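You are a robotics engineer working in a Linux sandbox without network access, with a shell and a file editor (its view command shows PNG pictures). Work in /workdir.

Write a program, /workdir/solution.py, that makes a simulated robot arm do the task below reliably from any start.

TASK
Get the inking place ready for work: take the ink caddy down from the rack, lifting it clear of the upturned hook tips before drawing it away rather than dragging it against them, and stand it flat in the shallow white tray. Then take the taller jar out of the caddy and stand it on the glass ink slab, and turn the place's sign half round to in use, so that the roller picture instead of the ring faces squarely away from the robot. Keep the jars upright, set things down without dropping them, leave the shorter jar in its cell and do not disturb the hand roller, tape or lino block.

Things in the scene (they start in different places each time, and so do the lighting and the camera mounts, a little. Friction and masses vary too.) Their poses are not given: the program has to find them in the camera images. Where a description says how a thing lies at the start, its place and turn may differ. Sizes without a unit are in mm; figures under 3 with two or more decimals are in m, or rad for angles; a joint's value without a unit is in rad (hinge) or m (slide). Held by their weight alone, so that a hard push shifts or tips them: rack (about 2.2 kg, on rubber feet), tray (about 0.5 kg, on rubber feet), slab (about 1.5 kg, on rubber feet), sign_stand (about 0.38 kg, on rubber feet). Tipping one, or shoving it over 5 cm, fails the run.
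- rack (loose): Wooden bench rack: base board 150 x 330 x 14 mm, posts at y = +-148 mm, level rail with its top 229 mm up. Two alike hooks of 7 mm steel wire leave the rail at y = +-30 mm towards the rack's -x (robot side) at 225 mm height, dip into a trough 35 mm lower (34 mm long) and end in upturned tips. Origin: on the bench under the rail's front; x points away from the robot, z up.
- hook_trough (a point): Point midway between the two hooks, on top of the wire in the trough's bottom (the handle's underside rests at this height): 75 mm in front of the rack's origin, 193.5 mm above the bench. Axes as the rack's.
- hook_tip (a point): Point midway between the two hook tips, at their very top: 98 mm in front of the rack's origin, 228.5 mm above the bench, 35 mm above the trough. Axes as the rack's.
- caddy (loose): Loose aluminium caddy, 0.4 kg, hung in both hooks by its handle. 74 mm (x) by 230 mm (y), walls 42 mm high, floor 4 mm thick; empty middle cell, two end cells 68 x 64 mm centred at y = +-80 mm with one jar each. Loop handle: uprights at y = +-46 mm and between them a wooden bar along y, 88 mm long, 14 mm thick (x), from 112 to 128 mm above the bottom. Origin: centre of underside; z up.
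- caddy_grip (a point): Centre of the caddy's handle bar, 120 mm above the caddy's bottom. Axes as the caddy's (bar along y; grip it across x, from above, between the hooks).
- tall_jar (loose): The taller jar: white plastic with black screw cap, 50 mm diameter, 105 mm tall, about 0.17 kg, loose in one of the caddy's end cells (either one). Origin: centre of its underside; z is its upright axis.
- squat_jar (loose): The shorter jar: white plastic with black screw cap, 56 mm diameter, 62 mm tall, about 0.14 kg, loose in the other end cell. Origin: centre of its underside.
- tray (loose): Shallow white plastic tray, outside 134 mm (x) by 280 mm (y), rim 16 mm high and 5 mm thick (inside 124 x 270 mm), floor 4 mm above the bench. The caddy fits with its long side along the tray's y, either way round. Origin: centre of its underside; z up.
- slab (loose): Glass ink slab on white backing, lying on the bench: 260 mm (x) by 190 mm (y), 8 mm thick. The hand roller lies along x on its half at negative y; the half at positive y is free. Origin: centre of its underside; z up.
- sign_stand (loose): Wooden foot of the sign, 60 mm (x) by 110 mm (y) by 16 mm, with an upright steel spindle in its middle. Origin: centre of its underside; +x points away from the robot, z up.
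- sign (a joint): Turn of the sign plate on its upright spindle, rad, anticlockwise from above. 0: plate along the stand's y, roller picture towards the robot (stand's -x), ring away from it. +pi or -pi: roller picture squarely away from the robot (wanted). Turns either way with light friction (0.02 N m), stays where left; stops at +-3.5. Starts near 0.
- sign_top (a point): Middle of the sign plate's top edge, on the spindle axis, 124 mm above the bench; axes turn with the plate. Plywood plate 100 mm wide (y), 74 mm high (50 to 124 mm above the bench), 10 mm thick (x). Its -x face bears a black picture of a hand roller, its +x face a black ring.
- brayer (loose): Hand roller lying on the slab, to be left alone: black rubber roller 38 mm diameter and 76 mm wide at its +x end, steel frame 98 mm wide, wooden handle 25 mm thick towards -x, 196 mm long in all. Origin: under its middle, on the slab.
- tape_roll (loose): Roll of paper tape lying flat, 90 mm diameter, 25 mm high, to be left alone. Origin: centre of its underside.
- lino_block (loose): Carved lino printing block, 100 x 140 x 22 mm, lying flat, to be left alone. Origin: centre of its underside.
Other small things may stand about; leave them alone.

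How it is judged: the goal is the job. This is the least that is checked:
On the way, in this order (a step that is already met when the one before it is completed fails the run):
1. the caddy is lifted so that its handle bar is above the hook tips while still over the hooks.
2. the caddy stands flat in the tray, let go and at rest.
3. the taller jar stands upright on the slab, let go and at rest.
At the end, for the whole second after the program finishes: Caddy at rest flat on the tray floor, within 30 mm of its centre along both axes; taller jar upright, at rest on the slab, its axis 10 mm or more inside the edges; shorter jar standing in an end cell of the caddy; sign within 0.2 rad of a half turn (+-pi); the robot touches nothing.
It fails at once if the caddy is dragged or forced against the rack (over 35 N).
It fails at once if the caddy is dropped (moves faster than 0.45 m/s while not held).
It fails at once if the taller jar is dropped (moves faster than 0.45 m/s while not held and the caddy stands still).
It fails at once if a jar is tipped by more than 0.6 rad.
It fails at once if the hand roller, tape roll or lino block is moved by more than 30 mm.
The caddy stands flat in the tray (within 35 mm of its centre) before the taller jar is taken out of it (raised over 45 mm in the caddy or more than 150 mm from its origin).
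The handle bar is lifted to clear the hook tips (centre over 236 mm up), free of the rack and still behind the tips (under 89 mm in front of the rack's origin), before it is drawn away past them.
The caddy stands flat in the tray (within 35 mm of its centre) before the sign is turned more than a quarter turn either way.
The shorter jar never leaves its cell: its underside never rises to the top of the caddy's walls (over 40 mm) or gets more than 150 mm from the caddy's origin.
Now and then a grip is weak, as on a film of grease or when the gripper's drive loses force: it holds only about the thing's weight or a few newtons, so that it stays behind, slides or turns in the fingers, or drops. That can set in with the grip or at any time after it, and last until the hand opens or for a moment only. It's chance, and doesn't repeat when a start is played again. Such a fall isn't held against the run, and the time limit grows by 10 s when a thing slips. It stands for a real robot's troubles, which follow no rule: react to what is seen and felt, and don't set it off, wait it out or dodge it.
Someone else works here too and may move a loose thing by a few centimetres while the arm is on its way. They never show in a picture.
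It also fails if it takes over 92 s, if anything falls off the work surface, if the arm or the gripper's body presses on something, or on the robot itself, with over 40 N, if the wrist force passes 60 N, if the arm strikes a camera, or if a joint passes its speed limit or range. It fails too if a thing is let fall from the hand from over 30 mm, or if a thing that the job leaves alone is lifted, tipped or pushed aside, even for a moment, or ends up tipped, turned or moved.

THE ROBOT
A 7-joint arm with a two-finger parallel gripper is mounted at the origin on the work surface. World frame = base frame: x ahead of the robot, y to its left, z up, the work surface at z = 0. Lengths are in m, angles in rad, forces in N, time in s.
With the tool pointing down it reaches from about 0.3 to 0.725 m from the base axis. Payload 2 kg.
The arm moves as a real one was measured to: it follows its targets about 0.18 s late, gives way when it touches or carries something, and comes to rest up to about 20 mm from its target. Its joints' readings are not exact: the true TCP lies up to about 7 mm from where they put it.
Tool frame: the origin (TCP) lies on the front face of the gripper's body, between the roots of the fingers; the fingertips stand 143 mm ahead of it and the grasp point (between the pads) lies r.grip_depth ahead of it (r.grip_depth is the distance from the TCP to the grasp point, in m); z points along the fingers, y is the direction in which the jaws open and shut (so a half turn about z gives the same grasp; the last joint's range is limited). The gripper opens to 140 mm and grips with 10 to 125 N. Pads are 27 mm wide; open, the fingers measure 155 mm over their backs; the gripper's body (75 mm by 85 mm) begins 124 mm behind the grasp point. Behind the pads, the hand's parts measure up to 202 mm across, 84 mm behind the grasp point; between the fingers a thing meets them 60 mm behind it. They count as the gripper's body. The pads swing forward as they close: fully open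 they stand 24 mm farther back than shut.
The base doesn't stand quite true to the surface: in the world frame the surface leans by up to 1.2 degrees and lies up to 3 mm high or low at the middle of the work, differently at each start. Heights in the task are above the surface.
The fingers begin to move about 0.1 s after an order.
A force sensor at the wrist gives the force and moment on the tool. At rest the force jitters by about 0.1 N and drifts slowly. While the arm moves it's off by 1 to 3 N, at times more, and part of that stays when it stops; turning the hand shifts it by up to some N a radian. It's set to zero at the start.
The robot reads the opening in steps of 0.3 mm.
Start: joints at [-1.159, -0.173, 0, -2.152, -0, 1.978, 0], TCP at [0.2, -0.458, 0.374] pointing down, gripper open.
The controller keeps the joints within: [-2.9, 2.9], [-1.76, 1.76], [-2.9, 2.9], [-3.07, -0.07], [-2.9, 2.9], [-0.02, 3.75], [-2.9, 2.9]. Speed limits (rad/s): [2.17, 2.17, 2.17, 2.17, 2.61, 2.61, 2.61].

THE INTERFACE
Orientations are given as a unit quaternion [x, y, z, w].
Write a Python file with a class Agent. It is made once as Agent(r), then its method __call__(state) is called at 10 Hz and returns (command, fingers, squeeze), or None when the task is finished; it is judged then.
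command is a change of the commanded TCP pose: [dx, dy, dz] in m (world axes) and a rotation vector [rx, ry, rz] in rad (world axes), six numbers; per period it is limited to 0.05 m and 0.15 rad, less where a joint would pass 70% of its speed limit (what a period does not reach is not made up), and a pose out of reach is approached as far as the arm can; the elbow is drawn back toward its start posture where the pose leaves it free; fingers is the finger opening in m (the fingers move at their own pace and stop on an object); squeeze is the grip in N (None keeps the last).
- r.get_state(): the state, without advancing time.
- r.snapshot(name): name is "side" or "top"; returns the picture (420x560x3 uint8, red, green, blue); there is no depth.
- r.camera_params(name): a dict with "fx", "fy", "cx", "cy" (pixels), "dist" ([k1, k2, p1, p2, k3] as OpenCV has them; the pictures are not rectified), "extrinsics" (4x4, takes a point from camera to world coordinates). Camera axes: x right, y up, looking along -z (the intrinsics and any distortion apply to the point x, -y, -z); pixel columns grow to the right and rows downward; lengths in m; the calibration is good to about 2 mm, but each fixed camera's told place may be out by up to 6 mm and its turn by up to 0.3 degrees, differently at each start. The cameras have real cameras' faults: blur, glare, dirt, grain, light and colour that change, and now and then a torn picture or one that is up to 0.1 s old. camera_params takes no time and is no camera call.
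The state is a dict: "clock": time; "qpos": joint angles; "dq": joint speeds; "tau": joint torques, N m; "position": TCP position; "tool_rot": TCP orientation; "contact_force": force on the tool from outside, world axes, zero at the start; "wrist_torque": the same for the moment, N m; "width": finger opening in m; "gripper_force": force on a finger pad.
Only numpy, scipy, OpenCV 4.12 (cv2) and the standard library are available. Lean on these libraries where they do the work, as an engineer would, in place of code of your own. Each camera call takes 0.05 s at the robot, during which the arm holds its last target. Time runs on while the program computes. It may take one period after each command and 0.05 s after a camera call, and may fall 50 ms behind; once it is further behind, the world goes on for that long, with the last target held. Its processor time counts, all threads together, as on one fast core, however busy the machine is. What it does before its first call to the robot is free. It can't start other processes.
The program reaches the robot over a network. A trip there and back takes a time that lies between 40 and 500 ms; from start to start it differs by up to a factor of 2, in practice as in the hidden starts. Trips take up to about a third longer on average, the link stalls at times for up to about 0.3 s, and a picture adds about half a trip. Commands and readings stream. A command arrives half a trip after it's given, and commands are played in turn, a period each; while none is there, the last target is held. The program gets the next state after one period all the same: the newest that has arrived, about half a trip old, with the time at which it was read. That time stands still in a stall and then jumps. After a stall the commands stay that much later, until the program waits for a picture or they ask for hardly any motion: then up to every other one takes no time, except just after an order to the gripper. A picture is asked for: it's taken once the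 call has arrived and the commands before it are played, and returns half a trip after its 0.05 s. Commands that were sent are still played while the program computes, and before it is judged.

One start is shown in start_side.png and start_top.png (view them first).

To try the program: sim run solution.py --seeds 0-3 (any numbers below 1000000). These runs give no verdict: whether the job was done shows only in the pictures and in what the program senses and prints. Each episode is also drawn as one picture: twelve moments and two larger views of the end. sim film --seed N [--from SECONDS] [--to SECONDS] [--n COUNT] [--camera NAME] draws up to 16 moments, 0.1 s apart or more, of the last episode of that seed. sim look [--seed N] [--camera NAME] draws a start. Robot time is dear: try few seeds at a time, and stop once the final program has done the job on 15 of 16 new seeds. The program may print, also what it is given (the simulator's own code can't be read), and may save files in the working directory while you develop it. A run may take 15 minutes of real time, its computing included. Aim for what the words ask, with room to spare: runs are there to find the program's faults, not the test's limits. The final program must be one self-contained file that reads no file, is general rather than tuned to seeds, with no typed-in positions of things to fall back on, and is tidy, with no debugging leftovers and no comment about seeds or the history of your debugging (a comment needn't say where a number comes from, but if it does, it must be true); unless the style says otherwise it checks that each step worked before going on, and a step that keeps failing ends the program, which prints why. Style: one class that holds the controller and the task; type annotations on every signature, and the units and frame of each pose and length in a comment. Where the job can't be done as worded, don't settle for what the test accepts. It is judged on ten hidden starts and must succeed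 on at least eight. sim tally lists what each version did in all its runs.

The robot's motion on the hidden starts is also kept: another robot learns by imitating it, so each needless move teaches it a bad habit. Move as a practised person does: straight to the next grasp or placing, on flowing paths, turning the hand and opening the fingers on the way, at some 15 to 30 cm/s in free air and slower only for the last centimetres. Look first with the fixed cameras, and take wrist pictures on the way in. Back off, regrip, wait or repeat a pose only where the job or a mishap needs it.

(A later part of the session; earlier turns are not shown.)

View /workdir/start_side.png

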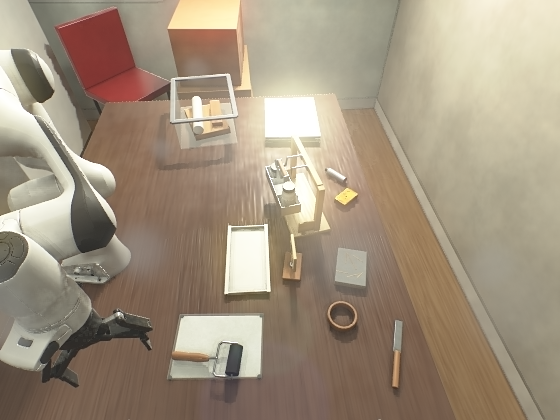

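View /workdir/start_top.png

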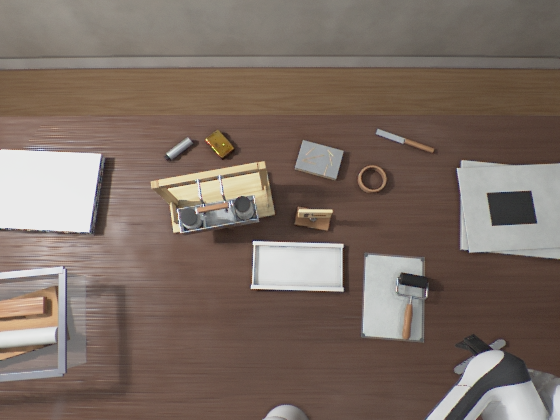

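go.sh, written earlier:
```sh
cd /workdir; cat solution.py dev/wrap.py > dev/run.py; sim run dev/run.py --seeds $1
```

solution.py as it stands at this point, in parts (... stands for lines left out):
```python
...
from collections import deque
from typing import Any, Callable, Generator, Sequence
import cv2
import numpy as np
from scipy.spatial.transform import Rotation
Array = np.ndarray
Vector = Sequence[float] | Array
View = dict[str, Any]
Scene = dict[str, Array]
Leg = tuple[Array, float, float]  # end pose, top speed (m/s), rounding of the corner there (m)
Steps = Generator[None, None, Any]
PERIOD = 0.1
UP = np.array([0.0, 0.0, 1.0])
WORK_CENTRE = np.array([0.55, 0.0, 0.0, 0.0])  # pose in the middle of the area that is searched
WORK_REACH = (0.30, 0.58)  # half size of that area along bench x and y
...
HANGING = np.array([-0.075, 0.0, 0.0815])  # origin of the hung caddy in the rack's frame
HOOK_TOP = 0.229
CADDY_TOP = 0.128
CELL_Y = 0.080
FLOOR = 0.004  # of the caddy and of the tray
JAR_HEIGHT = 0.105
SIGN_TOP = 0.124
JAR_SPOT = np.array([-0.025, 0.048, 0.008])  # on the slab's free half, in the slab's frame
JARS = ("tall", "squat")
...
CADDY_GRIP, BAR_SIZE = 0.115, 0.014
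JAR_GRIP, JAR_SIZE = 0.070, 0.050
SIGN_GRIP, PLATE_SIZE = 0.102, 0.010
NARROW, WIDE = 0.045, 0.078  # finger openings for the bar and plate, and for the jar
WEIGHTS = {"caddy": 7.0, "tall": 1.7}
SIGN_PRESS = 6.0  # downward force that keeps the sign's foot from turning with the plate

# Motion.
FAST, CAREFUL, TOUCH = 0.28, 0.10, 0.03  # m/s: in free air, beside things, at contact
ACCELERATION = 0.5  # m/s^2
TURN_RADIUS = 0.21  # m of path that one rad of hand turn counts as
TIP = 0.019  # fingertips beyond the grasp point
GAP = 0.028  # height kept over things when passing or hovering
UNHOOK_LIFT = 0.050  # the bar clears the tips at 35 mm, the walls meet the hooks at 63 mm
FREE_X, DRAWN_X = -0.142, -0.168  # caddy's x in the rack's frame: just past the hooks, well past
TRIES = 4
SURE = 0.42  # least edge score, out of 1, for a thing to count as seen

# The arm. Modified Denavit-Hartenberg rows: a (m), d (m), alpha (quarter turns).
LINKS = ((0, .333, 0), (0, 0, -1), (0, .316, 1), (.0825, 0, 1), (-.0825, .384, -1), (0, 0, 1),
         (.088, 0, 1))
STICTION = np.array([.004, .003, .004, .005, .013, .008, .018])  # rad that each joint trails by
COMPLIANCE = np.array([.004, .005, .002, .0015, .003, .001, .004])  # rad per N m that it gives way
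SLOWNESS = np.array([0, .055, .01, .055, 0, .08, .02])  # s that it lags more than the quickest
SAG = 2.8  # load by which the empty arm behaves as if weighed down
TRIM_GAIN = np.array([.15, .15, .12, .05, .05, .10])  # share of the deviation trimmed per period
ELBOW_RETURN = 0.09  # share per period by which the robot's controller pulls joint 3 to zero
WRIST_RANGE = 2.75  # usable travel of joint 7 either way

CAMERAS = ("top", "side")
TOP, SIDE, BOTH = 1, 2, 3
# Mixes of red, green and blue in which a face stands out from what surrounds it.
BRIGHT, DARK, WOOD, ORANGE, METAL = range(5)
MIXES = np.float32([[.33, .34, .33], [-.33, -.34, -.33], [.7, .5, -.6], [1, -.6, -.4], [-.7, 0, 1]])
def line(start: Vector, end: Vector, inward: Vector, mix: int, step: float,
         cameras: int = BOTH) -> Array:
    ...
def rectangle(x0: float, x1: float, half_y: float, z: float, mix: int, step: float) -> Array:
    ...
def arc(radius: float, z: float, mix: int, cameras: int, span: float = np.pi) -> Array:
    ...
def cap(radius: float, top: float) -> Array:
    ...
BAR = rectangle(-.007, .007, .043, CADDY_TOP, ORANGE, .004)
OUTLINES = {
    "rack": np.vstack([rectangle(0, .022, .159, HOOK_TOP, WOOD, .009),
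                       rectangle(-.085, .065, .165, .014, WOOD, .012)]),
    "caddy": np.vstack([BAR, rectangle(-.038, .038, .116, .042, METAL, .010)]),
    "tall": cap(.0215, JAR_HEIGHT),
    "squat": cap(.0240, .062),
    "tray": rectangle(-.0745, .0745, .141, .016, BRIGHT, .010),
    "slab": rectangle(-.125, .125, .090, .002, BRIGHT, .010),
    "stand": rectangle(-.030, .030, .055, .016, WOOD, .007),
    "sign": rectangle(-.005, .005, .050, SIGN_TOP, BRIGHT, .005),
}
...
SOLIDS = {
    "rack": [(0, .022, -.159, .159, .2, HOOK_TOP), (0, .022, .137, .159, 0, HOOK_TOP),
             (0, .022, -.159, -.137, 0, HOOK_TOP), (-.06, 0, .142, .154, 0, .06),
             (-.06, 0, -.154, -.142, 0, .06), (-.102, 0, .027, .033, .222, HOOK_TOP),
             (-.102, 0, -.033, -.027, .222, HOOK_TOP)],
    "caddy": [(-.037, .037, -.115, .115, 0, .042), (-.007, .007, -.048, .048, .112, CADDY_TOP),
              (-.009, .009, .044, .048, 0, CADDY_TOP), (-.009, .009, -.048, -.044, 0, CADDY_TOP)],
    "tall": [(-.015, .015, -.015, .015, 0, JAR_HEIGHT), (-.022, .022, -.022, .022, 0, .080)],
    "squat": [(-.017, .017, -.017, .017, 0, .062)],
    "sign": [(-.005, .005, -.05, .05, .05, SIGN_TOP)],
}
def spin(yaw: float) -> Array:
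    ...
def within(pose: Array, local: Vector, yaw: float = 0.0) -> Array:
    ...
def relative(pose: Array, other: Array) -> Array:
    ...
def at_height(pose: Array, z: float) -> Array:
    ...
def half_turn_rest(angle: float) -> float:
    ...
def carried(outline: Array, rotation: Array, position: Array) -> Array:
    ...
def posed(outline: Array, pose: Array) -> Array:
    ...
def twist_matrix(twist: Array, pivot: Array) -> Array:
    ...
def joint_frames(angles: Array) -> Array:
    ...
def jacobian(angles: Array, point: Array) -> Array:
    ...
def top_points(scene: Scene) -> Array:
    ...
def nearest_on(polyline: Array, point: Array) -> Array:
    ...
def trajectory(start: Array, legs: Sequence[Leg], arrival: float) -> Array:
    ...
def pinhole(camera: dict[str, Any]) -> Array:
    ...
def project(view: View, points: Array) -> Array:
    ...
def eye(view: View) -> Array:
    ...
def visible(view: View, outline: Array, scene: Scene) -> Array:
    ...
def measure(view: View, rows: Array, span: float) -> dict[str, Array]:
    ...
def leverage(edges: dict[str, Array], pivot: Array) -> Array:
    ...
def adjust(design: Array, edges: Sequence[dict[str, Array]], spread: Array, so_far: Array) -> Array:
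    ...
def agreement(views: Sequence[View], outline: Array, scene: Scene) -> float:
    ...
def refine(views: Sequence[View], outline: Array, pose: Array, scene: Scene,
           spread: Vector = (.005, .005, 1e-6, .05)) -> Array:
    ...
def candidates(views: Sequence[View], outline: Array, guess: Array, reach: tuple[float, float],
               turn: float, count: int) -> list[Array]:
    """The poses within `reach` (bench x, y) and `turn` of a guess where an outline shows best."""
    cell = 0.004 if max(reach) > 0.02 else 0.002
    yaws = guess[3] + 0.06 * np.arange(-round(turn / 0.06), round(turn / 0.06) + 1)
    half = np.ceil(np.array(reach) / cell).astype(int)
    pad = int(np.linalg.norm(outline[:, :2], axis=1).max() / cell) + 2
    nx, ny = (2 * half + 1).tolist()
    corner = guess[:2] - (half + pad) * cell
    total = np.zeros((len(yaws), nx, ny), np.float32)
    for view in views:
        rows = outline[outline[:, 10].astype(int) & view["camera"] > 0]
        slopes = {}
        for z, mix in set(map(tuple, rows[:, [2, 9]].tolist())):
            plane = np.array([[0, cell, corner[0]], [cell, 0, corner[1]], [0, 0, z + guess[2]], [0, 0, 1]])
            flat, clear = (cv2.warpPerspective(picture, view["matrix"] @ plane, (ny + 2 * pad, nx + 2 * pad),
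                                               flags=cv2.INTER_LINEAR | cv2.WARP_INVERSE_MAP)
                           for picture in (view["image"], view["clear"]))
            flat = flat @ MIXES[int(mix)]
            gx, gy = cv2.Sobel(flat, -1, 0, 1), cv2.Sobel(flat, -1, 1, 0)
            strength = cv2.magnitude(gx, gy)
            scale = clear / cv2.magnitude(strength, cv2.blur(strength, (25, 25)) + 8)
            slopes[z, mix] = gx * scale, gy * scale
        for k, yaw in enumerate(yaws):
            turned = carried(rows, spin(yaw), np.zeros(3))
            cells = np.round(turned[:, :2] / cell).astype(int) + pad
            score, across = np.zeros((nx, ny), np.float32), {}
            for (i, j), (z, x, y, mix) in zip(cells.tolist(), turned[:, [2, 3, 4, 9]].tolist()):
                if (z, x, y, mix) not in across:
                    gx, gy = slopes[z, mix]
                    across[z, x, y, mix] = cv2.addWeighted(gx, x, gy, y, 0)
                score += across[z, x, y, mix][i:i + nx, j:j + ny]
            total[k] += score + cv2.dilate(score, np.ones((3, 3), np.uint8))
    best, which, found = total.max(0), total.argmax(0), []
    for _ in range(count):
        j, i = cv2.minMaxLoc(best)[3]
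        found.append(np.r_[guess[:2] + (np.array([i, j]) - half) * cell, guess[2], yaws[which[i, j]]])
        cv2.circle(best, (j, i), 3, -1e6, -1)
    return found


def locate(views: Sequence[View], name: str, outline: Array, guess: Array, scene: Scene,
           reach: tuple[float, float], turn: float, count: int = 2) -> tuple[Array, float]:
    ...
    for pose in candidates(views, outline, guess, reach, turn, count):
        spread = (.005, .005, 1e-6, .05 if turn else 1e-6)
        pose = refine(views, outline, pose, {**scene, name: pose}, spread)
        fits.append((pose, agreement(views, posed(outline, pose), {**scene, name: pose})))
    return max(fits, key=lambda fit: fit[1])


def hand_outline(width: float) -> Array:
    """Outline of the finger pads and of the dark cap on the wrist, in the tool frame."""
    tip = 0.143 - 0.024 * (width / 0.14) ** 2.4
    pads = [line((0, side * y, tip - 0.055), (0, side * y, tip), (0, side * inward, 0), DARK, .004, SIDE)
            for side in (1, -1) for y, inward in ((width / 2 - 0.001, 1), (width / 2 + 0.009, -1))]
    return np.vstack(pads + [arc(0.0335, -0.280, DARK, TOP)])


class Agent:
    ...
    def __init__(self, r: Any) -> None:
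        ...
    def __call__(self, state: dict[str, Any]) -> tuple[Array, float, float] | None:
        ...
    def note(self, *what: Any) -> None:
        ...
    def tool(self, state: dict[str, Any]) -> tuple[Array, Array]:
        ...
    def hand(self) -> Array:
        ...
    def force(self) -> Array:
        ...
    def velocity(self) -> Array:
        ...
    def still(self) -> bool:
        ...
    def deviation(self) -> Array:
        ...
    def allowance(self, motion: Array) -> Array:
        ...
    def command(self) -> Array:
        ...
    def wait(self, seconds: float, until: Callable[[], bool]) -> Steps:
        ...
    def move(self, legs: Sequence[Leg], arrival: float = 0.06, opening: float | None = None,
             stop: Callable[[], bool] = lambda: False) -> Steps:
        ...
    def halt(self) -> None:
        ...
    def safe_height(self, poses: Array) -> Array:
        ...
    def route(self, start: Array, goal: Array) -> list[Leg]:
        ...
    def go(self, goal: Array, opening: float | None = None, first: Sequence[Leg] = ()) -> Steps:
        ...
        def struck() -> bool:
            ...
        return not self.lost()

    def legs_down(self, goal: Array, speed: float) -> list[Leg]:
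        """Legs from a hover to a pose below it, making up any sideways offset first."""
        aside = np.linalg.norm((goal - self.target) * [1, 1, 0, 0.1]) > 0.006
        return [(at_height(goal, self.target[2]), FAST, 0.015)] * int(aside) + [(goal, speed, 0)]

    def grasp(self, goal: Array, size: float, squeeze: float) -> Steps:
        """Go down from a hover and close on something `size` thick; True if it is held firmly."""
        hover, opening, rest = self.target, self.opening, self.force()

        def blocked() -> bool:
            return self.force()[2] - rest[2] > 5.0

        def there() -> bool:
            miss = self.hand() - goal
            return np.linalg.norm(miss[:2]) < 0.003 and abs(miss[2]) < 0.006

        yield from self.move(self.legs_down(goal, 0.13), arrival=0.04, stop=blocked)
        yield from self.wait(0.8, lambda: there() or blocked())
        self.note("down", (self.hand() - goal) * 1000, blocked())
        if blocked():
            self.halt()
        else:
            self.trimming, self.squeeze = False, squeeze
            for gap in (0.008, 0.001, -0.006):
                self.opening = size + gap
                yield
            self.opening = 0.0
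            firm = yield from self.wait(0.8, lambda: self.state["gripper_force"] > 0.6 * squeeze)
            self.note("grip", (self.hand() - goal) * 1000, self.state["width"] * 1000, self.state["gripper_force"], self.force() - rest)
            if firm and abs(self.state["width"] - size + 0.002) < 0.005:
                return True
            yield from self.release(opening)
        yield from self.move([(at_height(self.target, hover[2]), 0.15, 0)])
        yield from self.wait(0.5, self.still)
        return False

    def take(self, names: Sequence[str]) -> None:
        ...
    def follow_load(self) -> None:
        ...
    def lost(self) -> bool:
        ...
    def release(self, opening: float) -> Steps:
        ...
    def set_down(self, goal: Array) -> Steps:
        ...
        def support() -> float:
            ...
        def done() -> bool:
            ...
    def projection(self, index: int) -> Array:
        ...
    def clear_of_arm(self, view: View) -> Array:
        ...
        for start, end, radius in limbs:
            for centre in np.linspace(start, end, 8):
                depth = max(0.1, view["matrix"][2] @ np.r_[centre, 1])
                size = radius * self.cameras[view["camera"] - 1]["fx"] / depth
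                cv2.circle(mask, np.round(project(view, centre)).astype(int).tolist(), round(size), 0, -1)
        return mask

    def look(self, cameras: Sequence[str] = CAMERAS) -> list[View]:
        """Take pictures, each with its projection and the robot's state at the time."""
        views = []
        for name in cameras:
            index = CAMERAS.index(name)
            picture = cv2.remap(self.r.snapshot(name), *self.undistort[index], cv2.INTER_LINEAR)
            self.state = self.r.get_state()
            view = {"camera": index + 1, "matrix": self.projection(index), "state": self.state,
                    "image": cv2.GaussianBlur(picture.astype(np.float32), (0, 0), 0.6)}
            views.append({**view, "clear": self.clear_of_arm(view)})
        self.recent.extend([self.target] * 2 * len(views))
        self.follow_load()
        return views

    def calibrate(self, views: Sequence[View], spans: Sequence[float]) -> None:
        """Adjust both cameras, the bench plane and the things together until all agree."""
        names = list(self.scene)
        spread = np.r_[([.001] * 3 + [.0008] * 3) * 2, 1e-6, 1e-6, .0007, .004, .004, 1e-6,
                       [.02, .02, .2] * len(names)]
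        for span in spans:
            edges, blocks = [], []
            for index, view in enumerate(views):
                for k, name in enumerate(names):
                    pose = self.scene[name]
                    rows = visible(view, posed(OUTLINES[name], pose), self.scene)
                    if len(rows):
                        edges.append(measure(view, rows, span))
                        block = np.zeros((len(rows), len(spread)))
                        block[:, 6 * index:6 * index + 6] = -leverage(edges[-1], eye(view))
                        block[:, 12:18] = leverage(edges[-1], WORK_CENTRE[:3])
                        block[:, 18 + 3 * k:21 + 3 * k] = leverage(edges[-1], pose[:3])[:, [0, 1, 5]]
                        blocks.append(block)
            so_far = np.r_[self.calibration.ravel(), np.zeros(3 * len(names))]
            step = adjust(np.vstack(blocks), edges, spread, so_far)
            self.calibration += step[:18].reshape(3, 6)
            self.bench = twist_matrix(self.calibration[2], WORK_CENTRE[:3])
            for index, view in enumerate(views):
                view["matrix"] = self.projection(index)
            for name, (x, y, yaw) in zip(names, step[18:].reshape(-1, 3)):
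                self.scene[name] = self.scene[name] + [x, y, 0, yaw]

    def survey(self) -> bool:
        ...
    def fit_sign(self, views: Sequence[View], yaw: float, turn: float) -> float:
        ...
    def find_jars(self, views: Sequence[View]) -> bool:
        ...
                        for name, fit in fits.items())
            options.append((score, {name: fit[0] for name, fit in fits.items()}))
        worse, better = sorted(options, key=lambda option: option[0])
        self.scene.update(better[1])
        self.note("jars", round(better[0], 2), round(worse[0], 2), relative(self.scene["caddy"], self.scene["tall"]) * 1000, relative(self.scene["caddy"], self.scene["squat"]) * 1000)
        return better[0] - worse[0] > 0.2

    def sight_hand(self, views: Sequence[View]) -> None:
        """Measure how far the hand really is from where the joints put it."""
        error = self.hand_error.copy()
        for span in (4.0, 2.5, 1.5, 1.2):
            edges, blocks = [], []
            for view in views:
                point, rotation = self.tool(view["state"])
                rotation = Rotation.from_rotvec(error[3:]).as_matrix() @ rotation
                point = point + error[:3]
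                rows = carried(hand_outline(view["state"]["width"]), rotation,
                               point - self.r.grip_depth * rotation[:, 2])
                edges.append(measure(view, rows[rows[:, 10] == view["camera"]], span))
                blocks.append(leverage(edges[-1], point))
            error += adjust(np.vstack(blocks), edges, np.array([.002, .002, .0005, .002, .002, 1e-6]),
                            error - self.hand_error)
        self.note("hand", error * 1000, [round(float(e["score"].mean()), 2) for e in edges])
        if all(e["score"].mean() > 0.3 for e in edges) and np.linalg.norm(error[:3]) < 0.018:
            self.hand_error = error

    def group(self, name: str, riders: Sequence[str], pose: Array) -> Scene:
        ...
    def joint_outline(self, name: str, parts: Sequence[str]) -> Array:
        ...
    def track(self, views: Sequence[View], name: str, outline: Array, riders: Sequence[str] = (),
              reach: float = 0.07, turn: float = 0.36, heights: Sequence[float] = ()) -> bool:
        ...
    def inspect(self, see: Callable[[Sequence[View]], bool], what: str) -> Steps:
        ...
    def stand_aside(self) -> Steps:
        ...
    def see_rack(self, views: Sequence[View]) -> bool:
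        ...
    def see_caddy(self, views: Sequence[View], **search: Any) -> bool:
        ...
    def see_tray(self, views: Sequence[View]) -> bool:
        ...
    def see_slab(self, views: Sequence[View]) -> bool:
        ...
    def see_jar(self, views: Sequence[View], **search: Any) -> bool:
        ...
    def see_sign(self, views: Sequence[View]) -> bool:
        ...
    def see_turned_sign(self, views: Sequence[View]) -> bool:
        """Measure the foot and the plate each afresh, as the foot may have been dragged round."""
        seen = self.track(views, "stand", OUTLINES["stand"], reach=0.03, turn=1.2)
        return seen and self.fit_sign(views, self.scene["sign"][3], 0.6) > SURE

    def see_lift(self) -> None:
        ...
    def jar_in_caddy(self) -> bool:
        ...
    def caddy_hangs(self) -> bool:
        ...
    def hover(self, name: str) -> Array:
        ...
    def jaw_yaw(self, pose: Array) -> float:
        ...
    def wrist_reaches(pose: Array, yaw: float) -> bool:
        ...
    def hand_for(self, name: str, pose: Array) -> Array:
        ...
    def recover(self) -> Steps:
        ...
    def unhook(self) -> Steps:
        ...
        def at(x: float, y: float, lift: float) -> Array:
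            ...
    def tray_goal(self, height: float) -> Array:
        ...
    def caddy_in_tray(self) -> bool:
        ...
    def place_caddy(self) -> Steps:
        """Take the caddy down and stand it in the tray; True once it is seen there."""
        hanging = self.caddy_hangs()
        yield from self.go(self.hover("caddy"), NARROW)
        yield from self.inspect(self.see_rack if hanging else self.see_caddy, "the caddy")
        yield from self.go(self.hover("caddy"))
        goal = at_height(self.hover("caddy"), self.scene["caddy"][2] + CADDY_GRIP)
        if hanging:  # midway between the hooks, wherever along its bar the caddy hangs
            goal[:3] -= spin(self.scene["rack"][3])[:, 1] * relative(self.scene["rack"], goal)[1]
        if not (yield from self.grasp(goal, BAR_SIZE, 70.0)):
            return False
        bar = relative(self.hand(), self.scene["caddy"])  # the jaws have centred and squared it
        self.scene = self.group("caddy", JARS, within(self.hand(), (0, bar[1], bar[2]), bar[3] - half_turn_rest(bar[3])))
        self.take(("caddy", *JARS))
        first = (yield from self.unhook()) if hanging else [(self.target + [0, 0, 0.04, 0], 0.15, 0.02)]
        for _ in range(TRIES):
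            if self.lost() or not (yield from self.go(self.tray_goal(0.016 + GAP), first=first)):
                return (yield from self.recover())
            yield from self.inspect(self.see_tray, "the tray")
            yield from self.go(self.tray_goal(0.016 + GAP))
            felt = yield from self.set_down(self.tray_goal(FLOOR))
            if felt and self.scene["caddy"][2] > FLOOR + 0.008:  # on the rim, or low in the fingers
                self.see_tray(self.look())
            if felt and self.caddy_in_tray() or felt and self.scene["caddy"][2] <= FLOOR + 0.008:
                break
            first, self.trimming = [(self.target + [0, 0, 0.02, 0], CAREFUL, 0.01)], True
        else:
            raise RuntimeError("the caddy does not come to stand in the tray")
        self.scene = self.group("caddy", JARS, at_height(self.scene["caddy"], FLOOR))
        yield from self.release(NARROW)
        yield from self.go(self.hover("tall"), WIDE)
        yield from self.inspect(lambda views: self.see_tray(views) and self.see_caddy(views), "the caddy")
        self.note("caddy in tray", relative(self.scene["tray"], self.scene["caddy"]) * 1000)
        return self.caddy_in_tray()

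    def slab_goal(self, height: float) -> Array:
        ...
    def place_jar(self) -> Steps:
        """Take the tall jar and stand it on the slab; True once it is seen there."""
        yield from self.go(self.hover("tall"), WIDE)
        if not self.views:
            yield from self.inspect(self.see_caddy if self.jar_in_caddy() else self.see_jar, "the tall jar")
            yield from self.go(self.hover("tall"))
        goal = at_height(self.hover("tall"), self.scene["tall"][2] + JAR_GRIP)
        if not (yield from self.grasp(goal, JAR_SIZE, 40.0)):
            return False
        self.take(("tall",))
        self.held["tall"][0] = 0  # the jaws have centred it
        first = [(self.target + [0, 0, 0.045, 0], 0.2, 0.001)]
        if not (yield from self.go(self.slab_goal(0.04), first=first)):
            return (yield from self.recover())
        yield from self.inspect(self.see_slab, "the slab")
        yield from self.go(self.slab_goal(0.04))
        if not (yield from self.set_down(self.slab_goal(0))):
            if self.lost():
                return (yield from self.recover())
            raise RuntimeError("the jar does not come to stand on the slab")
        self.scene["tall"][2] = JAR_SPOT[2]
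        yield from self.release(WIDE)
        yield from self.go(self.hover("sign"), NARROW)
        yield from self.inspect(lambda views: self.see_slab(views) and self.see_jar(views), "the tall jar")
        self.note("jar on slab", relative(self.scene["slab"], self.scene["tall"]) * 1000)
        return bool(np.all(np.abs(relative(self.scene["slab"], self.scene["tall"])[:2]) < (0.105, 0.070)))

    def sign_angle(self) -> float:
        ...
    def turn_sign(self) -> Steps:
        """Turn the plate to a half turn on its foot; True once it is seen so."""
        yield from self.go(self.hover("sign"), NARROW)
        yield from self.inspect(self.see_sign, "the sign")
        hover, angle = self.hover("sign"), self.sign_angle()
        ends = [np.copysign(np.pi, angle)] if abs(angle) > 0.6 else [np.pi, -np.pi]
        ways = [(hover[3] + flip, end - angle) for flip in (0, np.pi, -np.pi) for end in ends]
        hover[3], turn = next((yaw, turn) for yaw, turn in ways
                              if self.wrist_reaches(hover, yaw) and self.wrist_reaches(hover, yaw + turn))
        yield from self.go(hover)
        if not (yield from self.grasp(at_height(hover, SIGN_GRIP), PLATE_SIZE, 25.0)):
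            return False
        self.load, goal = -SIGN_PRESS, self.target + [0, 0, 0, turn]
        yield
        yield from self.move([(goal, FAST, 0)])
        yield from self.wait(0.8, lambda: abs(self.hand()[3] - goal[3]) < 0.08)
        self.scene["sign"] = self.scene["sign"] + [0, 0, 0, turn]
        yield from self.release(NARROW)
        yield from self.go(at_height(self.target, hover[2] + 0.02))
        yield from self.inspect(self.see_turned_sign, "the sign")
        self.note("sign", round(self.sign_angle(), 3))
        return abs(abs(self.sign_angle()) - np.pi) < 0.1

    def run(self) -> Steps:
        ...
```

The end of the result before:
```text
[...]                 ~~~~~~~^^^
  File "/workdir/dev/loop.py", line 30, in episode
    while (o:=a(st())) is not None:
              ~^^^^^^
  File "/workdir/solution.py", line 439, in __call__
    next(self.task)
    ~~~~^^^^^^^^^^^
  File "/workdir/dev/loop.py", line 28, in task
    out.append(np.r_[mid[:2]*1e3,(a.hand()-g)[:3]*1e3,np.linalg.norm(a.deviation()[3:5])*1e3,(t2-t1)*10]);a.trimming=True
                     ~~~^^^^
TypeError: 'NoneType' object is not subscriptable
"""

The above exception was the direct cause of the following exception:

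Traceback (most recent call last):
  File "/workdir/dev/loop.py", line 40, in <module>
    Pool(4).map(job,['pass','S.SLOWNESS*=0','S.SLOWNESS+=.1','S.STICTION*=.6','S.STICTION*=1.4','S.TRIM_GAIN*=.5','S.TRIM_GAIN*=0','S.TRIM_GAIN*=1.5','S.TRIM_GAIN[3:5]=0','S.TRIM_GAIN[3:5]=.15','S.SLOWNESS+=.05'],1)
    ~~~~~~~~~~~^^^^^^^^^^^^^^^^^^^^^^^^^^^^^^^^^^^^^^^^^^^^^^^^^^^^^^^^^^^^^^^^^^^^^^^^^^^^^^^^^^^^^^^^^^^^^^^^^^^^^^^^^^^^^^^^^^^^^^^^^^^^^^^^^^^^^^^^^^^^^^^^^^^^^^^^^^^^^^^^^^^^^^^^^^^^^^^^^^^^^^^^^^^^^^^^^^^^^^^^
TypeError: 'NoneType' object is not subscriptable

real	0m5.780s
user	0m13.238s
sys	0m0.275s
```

```bash
cd /workdir/dev; sed -i 's/zh-.028/zh-.018/' loop.py; time OMP_NUM_THREADS=1 python3 loop.py
```

```text
S.SLOWNESS+=.1                                     rms [ 1.5  0.7  1.2  0.6  3.5  3.5 11.0] max [ 2.8  1.9  2.7  1.8  8.0  6.8 13.0]
pass                                               rms [ 1.8  1.0  1.5  0.8  1.9  3.9 12.5] max [ 3.7  2.1  2.9  1.8  4.8  8.0 15.0]
S.STICTION*=.6                                     rms [ 2.0  1.2  1.6  1.1  1.6  4.9 12.7] max [ 3.8  2.9  3.3  2.6  3.9 10.0 15.0]
S.TRIM_GAIN*=.5                                    rms [ 1.5  1.2  1.4  0.9  1.8  4.0 12.5] max [ 3.4  2.3  2.7  2.3  5.5  9.4 15.0]
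S.TRIM_GAIN*=0                                     rms [ 2.3  1.4  1.4  1.0  1.8  4.9 12.2] max [ 5.4  3.0  2.7  2.0  4.1  7.4 14.0]
S.TRIM_GAIN[3:5]=0                                 rms [ 1.8  1.0  1.2  0.7  1.7  4.7 12.3] max [ 3.6  2.1  2.3  1.7  4.9  7.6 14.0]
S.SLOWNESS+=.05                                    rms [ 1.6  0.8  1.4  0.6  2.4  3.8 11.8] max [ 3.3  1.8  2.9  1.3  7.2  9.0 14.0]
multiprocessing.pool.RemoteTraceback: 
"""
Traceback (most recent call last):
  File "/workdir/dev/loop.py", line 38, in job
    old={n:getattr(S,n).copy() for n in('STICTION','SLOWNESS','TRIM_GAIN')};exec(k);ev(k.ljust(50))
                                                                                    ~~^^^^^^^^^^^^^
  File "/workdir/dev/loop.py", line 34, in ev
    o=np.array([episode(s) for s in range(8)]);print(tag,'rms',np.sqrt((o**2).mean((0,1))),'max',np.abs(o).max((0,1)),flush=True)
                ~~~~~~~^^^
  File "/workdir/dev/loop.py", line 30, in episode
    while (o:=a(st())) is not None:
              ~^^^^^^
  File "/workdir/solution.py", line 439, in __call__
    next(self.task)
    ~~~~^^^^^^^^^^^
  File "/workdir/dev/loop.py", line 28, in task
    out.append(np.r_[mid[:2]*1e3,(a.hand()-g)[:3]*1e3,np.linalg.norm(a.deviation()[3:5])*1e3,(t2-t1)*10]);a.trimming=True
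                     ~~~^^^^
TypeError: 'NoneType' object is not subscriptable
"""

The above exception was the direct cause of the following exception:

Traceback (most recent call last):
  File "/workdir/dev/loop.py", line 40, in <module>
    Pool(4).map(job,['pass','S.SLOWNESS*=0','S.SLOWNESS+=.1','S.STICTION*=.6','S.STICTION*=1.4','S.TRIM_GAIN*=.5','S.TRIM_GAIN*=0','S.TRIM_GAIN*=1.5','S.TRIM_GAIN[3:5]=0','S.TRIM_GAIN[3:5]=.15','S.SLOWNESS+=.05'],1)
    ~~~~~~~~~~~^^^^^^^^^^^^^^^^^^^^^^^^^^^^^^^^^^^^^^^^^^^^^^^^^^^^^^^^^^^^^^^^^^^^^^^^^^^^^^^^^^^^^^^^^^^^^^^^^^^^^^^^^^^^^^^^^^^^^^^^^^^^^^^^^^^^^^^^^^^^^^^^^^^^^^^^^^^^^^^^^^^^^^^^^^^^^^^^^^^^^^^^^^^^^^^^^^^^^^^^
TypeError: 'NoneType' object is not subscriptable

real	0m14.175s
user	0m42.561s
sys	0m0.251s
```

```bash
cd /workdir; cat > dev/ed.py <<'E'
class Ed:
    def __enter__(s): s.s=open('/workdir/solution.py').read();return s
    def __exit__(s,t,*a):
        if t is None: open('/workdir/solution.py','w').write(s.s)
    def rep(s,a,b):
        assert s.s.count(a)==1,(s.s.count(a),a)
        s.s=s.s.replace(a,b)
    def span(s,a,b,new):
        i=s.s.index(a);j=s.s.index(b,i);s.s=s.s[:i]+new+s.s[j:]
E
cd dev; python3 - <<'E'
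from ed import Ed
with Ed() as e:
    e.rep('SLOWNESS = np.array([0, .055, .01, .055, 0, .08, .02])  # s that it lags more than the quickest','SLOWNESS = np.array([.04, .095, .05, .095, .04, .12, .06])  # s of its lag that are made up')
    e.rep('[.15, .15, .12, .05, .05, .10]','[.12, .12, .10, .03, .03, .10]')
    e.span('def hand_outline','class Agent','''def finger_outline(width: float) -> Array:
    """Outline of the two pads at an opening, in the tool frame."""
    tip = 0.143 - 0.024 * (width / 0.14) ** 2.4
    return np.vstack([line((0, side * y, tip - .055), (0, side * y, tip), (0, side * inward, 0), DARK, .004)
                      for side in (1, -1) for y, inward in ((width / 2 - .0005, 1), (width / 2 + .0085, -1))])


# The dark, slanted cap on top of the wrist, in the frame of joint 6.
WRIST_CAP = carried(arc(.0337, 0, DARK, TOP) * np.r_[1.06, np.ones(10)],
                    Rotation.from_euler("xz", [-np.pi / 2, -0.286]).as_matrix(), np.array([.088, .0687, 0]))


''')
    e.span('    def sight_hand','    def group','''    def fit_hand(self, views: Sequence[View], error: Array) -> tuple[Array, list[float]]:
        """Fit the hand's error twist to the wrist cap from the top and the pads from the side."""
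        outlines = []
        for view in views:
            point, rotation = self.tool(view["state"])
            if view["camera"] == TOP:
                wrist = np.linalg.inv(self.bench) @ joint_frames(view["state"]["qpos"])[5]
                rows = carried(WRIST_CAP, wrist[:3, :3], wrist[:3, 3])
            else:
                tcp = point - self.r.grip_depth * rotation[:, 2]
                rows = carried(finger_outline(view["state"]["width"]), rotation, tcp)
            outlines.append((view, rows, point))
        for span in (3.5, 2.0, 1.2):
            edges, blocks = [], []
            for view, rows, point in outlines:
                shift = twist_matrix(error, point)
                edges.append(measure(view, carried(rows, shift[:3, :3], shift[:3, 3]), span))
                blocks.append(leverage(edges[-1], point))
            spread = np.array([.002, .002, .0005, .0015, .002, 1e-6])
            error = error + adjust(np.vstack(blocks), edges, spread, error - self.hand_error)
        return error, [e["score"].mean() for e in edges]

    def sight_hand(self, views: Sequence[View]) -> None:
        """Measure how far the hand really is from where the joints put it."""
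        starts = [self.hand_error + [dx, 0, 0, 0, 0, 0] for dx in (0, -0.007, 0.007)]
        error, scores = max((self.fit_hand(views, start) for start in starts), key=lambda fit: sum(fit[1]))
        good = [view for view, score in zip(views, scores) if score > SURE]
        self.note("hand", error * 1000, [round(float(s), 2) for s in scores])
        if good:
            self.hand_error = error if len(good) == len(views) else self.fit_hand(good, error)[0]

''')
    e.rep('def look(self, cameras: Sequence[str] = CAMERAS)','def look(self, cameras: Sequence[str] = ("side", "top"))')
    e.rep('''            for index, view in enumerate(views):
                for k, name''','''            for view in views:
                index = view["camera"] - 1
                for k, name''')
    e.rep('''            for index, view in enumerate(views):
                view["matrix"] = self.projection(index)''','''            for view in views:
                view["matrix"] = self.projection(view["camera"] - 1)''')
    e.rep('''            miss = self.hand() - goal
            return np.linalg.norm(miss[:2]) < 0.003 and abs(miss[2]) < 0.006''','''            miss = self.hand() - goal
            return np.linalg.norm(miss[:2] + 0.15 * self.velocity()[:2]) < slack and abs(miss[2]) < 0.008''')
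    e.rep('size: float, squeeze: float) -> Steps:\n        """Go down from a hover and close on something `size` thick; True if it is held firmly."""','size: float, squeeze: float, slack: float) -> Steps:\n        """Go down to within `slack` of a pose and close on a thing `size` thick; True if held."""')
    e.rep('BAR_SIZE, 70.0)','BAR_SIZE, 70.0, 0.004)');e.rep('JAR_SIZE, 40.0)','JAR_SIZE, 40.0, 0.005)');e.rep('PLATE_SIZE, 25.0)','PLATE_SIZE, 25.0, 0.0025)')
    e.rep('''        return seen and self.fit_sign(views, self.scene["sign"][3], 0.6) > SURE
''','''        felt = self.scene["sign"][3]
        seen = seen and self.fit_sign(views, felt, 0.6) > SURE
        self.note("plate seen", round(self.scene["sign"][3] - felt, 3))
        if not seen or abs(self.scene["sign"][3] - felt) < 0.15:  # the jaws gauge it more finely
            self.scene["sign"][3] = felt
        return seen
''')
    e.rep('''        yield from self.wait(0.8, lambda: abs(self.hand()[3] - goal[3]) < 0.08)
        self.scene["sign"] = self.scene["sign"] + [0, 0, 0, turn]
        yield from self.release(NARROW)
''','''        yield from self.wait(0.8, lambda: abs(self.hand()[3] - goal[3]) < 0.06)
        play = np.copysign(max(0.0, self.state["width"] - PLATE_SIZE) / PAD_WIDTH, turn)
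        yield from self.release(NARROW)
        self.scene["sign"] = self.scene["sign"] + [0, 0, 0, self.hand()[3] - hover[3] - play]
''')
    e.rep('TIP = 0.019','PAD_WIDTH = 0.027\nTIP = 0.019')
    e.rep('self.go(at_height(self.target, hover[2] + 0.02))','self.go(at_height(self.target, hover[2] + 0.01))')
E
sed -i 's/h=S.carried(S.hand_outline(st\[.width.\]),rot,tcp);h=.*/h=S.carried(S.finger_outline(st["width"]),rot,tcp)/' ov.py
time bash go.sh 4-7 | grep -v -e "track [ts][rl]a[yb] .*\[ *-\?0\.. *-\?0\.. "
```

```text
seed 4: ran (32.98 s, 0.83 s of it while the program computed)
  peaks (forces smoothed over 0.04 s; joint_speed as a share of its limit): {'wrist_N': 16.74, 'joint_speed': 0.5}
  printed:
    0.3 jars 1.5 0.37 [ -2.8  78.3   4.  102.9] [  0.3 -80.6   4.  102.9]
    0.3 survey {'tray': [419, 155, 0, 23], 'slab': [623, -285, 0, -89], 'rack': [636, 263, 0, -97], 'stand': [623, -9, 0, 555]} [-0.   0.   0.1  5.4  7.2  0. ]
    5.4 hand [-4.  -1.8  0.   0.4  1.9  0. ] [0.08, 0.73]
    5.4 track rack [0.54, 0.49, 0.5] [-0.4  0.4  0.   5.5]
    5.4 track caddy [0.54, 0.6, 0.55] [-11.7   0.3   0.  144.4]
    6.5 down [ 6.9  3.8 33.5  0.4] True
    7.3 RETRY
    7.7 hand [-6.  -2.1 -0.   0.4  1.1 -0. ] [0.83, 0.41]
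    7.7 track rack [0.5, 0.46, 0.45] [ 0.3 -0.6 -0.  -1.5]
    7.7 track caddy [0.63, 0.57, 0.48] [ 1.5  0.8 -0.  -8.6]
    8.8 down [1.8 1.1 3.  1.4] False
    9.3 grip [ 7.6  0.4 -1.8 -1.8] 11.97 69.00094248332948 [ 1.6 -0.1  1.2]
    10.5 lift seen [0.64, 0.63, 0.65, 0.09] [-3.1  0.  -2.9 -1.9] [-79.    0.8 132.1  -0.7]
    13.6 set down True [-4.1 -2.2  1.3 -5.5]
    15.6 hand [-8.5 -2.4 -0.1  0.3  0.5  0. ] [0.81, 0.1]
    15.6 track caddy [0.77, 0.72, 0.7] [ -0.4   0.4   0.  -36. ]
    15.6 caddy in tray [ -4.8  -1.6   4.  -39.9]
    16.8 down [ 1.8 -0.2  5.5  8.8] False
    17.3 grip [ 1.   0.  -2.6  6.3] 47.88 39.81878691732277 [-0.3  0.2 -2. ]
    21.1 track slab [0.93, 0.88, 0.87] [ 1.  -0.3  0.   1.4]
    21.9 set down True [ 0.5 -1.   3.6  0.9]
    24.7 hand [-4.3 -0.8 -0.1 -0.1  0.1 -0. ] [0.19, 0.98]
    24.7 track slab [0.94, 0.89, 0.89] [-1.1  0.3 -0.  -1.8]
    24.7 track tall [0.65, 0.61, 0.62] [ 2.3  9.3 -0.   0. ]
    24.7 jar on slab [-22.   56.2   8.   89.5]
    24.7 track stand [0.82, 0.77, 0.77] [ 0.7 -0.2 -0.   5.7]
    26.4 down [-3.5 -0.3 -2.2 -2.6] False
    26.9 grip [-1.3 -0.9 -0.2 -2.4] 9.576 26.876563131809235 [-0.3  0.2 -0.4]
    31.6 hand [-3.7 -1.4 -0.1  0.  -0.1 -0. ] [0.3, 0.98]
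    31.6 track stand [0.84, 0.81, 0.76] [-5.5  2.1  0.  61.7]
    31.6 plate seen 0.042
    31.6 sign 3.045
    data/r_357550.pkl
seed 5: ran (32.77 s, 0.75 s of it while the program computed)
  peaks (forces smoothed over 0.04 s; joint_speed as a share of its limit): {'wrist_N': 14.93, 'joint_speed': 0.5}
  printed:
    0.5 jars 0.97 0.05 [-4.4 75.9  4.  36.1] [  0.2 -80.    4.   36.1]
    0.5 survey {'tray': [484, 43, 0, -108], 'slab': [538, -399, 0, -104], 'rack': [569, 417, 0, -31], 'stand': [654, -14, 0, -104]} [ 0.  -0.   0.4 14.9  0.7  0. ]
    5.7 hand [-6.9 -0.4 -0.   0.   0.1  0. ] [0.82, 0.24]
    5.7 track rack [0.76, 0.71, 0.71] [-0.3  0.2  0.   3.9]
    5.7 track caddy [0.72, 0.67, 0.67] [-0.6  0.2  0.   9.9]
    6.8 down [0.8 1.5 4.5 0.4] False
    7.3 grip [ 0.5  0.5 -0.5 -0.3] 11.97 69.15157264915175 [-1.2  0.2  2. ]
    8.5 lift seen [0.65, 0.65, 0.19, 0.19] [2.1 0.  0.8 2.4] [-71.4   0.3 140.2   1.2]
    12.8 set down True [ 1.1 -0.9 -1.1 -1.9]
    14.8 hand [-7.4 -1.4  0.   0.1  1.3  0. ] [0.78, 0.22]
    14.8 track caddy [0.79, 0.74, 0.38] [  2.1   2.9   0.  -12.9]
    14.8 caddy in tray [  3.    2.1   4.  -14.9]
    16.1 down [1.5 0.3 2.7 0.6] False
    16.6 grip [ 1.3  0.1 -3.  -2.8] 47.538000000000004 39.85927543156777 [ 2.7  1.  -1.4]
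    20.4 track slab [0.93, 0.88, 0.89] [ 1.2 -1.2  0.   1.1]
    21.3 set down True [ 0.7 -2.  -0.6  3. ]
    24.4 hand [-6.  -1.5  0.2  0.4  2.7  0. ] [0.87, 0.76]
    24.4 track slab [0.91, 0.86, 0.86] [-1.6  1.3 -0.  -2.1]
    24.4 track tall [0.76, 0.72, 0.34] [ 4.6  8.5 -0.   0. ]
    24.4 jar on slab [-18.8  53.9   8.  104.8]
    24.4 track stand [0.85, 0.8, 0.81] [ 0.6  0.8  0.  -3.4]
    25.4 down [ 0.7  0.7  3.5 -3.1] False
    25.9 grip [ 0.7  0.7 -2.9 -3.7] 9.234000000000002 27.51542419195175 [-0.1  0.2 -0.2]
    31.4 hand [-4.4 -2.3  0.3  0.7  5.2  0. ] [0.93, 0.96]
    31.4 track stand [0.83, 0.8, 0.81] [-4.8  2.2  0.  35.9]
    31.4 plate seen -0.002
    31.4 sign 3.085
    data/r_351457.pkl
seed 6: ran (32.43 s, 0.72 s of it while the program computed)
  peaks (forces smoothed over 0.04 s; joint_speed as a share of its limit): {'wrist_N': 12.35, 'joint_speed': 0.49}
  printed:
    0.4 jars 1.37 0.35 [  1.3 -81.    4.   -4. ] [ 0.6 81.4  4.  -4. ]
    0.4 survey {'tray': [467, 5, 0, -15], 'slab': [392, -266, 0, 0], 'rack': [608, 347, 0, 0], 'stand': [631, -99, 0, -116]} [-0.  -0.   0.7 -0.7  6.8  0. ]
    5.7 hand [-1.3  1.9  0.1 -0.4  0.9 -0. ] [0.4, 0.98]
    5.7 track rack [0.76, 0.71, 0.71] [ 0.3 -0.1 -0.  -2.4]
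    5.7 track caddy [0.8, 0.75, 0.75] [-0.1 -0.2  0.  -2.2]
    6.8 down [-0.9  0.1  6.9  1.3] False
    7.3 grip [ 0.5 -1.9 -0.1 -2.3] 11.97 68.22765111923218 [-1.1 -0.9 -0.2]
    8.6 lift seen [0.71, 0.72, 0.69, 0.07] [-5.8  0.  -0.7  5.9] [-76.8   1.3 138.    4.6]
    12.8 set down True [ 0.4 -1.  -1.   2.5]
    15.5 hand [-1.7  0.5  0.1 -0.2  1.8 -0. ] [0.71, 0.97]
    15.5 track caddy [0.72, 0.67, 0.31] [ -1.9   1.9  -0.  -14.1]
    15.5 caddy in tray [ -1.4   0.6   4.  -10.5]
    16.8 down [ 1.  -0.7  0.3  6.8] False
    17.3 grip [ 0.5 -0.9 -3.9  4.8] 48.222 39.91419501683595 [-0.8  0.2 -0.9]
    21.2 set down True [ 0.   0.  -0.4 -5. ]
    24.4 hand [-2.1  1.1  0.2 -0.2  3.9  0. ] [0.87, 0.97]
    24.4 track tall [0.82, 0.77, 0.76] [ 1.6  0.1  0.  -0. ]
    24.4 jar on slab [-23.1  48.5   8.    0.5]
    24.4 track stand [0.89, 0.84, 0.85] [-0.1  0.1 -0.  -2.5]
    25.4 down [ 2.  -0.8  4.8  1.1] False
    25.8 grip [ 1.7 -0.5 -2.4 -2.5] 9.576 27.570818960666656 [-1.1  0.2  4.3]
    31.0 hand [-1.8  1.2  0.3 -0.2  4.6 -0. ] [0.88, 0.98]
    31.0 track stand [0.9, 0.85, 0.85] [-4.6  0.9 -0.  48.7]
    31.0 plate seen 0.004
    31.0 sign 3.076
    data/r_396758.pkl
seed 7: ran (32.22 s, 0.75 s of it while the program computed)
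  peaks (forces smoothed over 0.04 s; joint_speed as a share of its limit): {'wrist_N': 12.49, 'joint_speed': 0.51}
  printed:
    0.3 jars 1.42 0.36 [ 0.5 76.5  4.  49.5] [  0.5 -81.5   4.   49.5]
    0.3 survey {'tray': [384, 174, 0, 121], 'slab': [472, -374, 0, -106], 'rack': [572, 330, 0, -43], 'stand': [558, -101, 0, -353]} [-0.   0.   0.3 10.6 -3.   0. ]
    5.3 hand [-6.  -2.2  0.1  0.5  2.6  0. ] [0.76, 0.96]
    5.3 track rack [0.71, 0.66, 0.66] [-0.1  0.   0.   1.3]
    5.3 track caddy [0.66, 0.61, 0.51] [-0.9  0.3  0.  11.8]
    6.3 down [-0.2  4.8  6.8 -7.4] False
    6.8 grip [ 1.8  0.8 -1.7 -4. ] 11.97 68.9067912671478 [-0.1 -0.7  0.9]
    8.0 lift seen [0.58, 0.58, 0.11, 0.0] [-2.1  0.   0.7  2.6] [-75.    5.4 136.7   0.9]
    11.7 set down True [-1.8 -3.7 -1.8 -0.7]
    14.4 hand [-8.  -3.   0.1  0.3  5.6  0. ] [0.89, 0.92]
    14.4 track caddy [0.72, 0.67, 0.67] [-1.8  0.8  0.   5.2]
    14.4 caddy in tray [-4.1 -2.4  4.   5.5]
    15.6 down [ 0.7  1.6  1.6 -2.3] False
    16.1 grip [ 0.1  1.9 -2.1 -0.2] 47.88 39.838857300637756 [ 0.2  0.9 -0.8]
    21.1 set down True [-0.5  0.7 -2.5 -0.7]
    24.2 hand [-8.1 -2.1  0.2  0.2  8.2  0. ] [0.46, 0.95]
    24.2 track tall [0.79, 0.75, 0.38] [ 4.1 10.9 -0.  -0. ]
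    24.2 jar on slab [-22.6  59.2   8.  105.6]
    24.2 track stand [0.85, 0.8, 0.8] [ 0.   0.6 -0.   9.4]
    25.2 down [-0.2  0.6  5.5  1.4] False
    25.7 grip [ 0.6 -1.  -2.5  1.8] 9.234000000000002 26.950045824050903 [-0.5  0.4  0.2]
    30.8 hand [-7.4 -1.9  0.2  0.2  8.7  0. ] [0.62, 0.97]
    30.8 track stand [0.86, 0.81, 0.81] [ -2.8   3.7   0.  -20.5]
    30.8 plate seen 0.004
    30.8 sign 3.164
    data/r_325705.pkl
seed 4 drawn, picture: /workdir/pics/film_27_4.png
seed 5 drawn, picture: /workdir/pics/film_27_5.png
seed 6 drawn, picture: /workdir/pics/film_27_6.png
seed 7 drawn, picture: /workdir/pics/film_27_7.png
4 run

real	1m21.698s
user	0m0.057s
sys	0m0.014s
```

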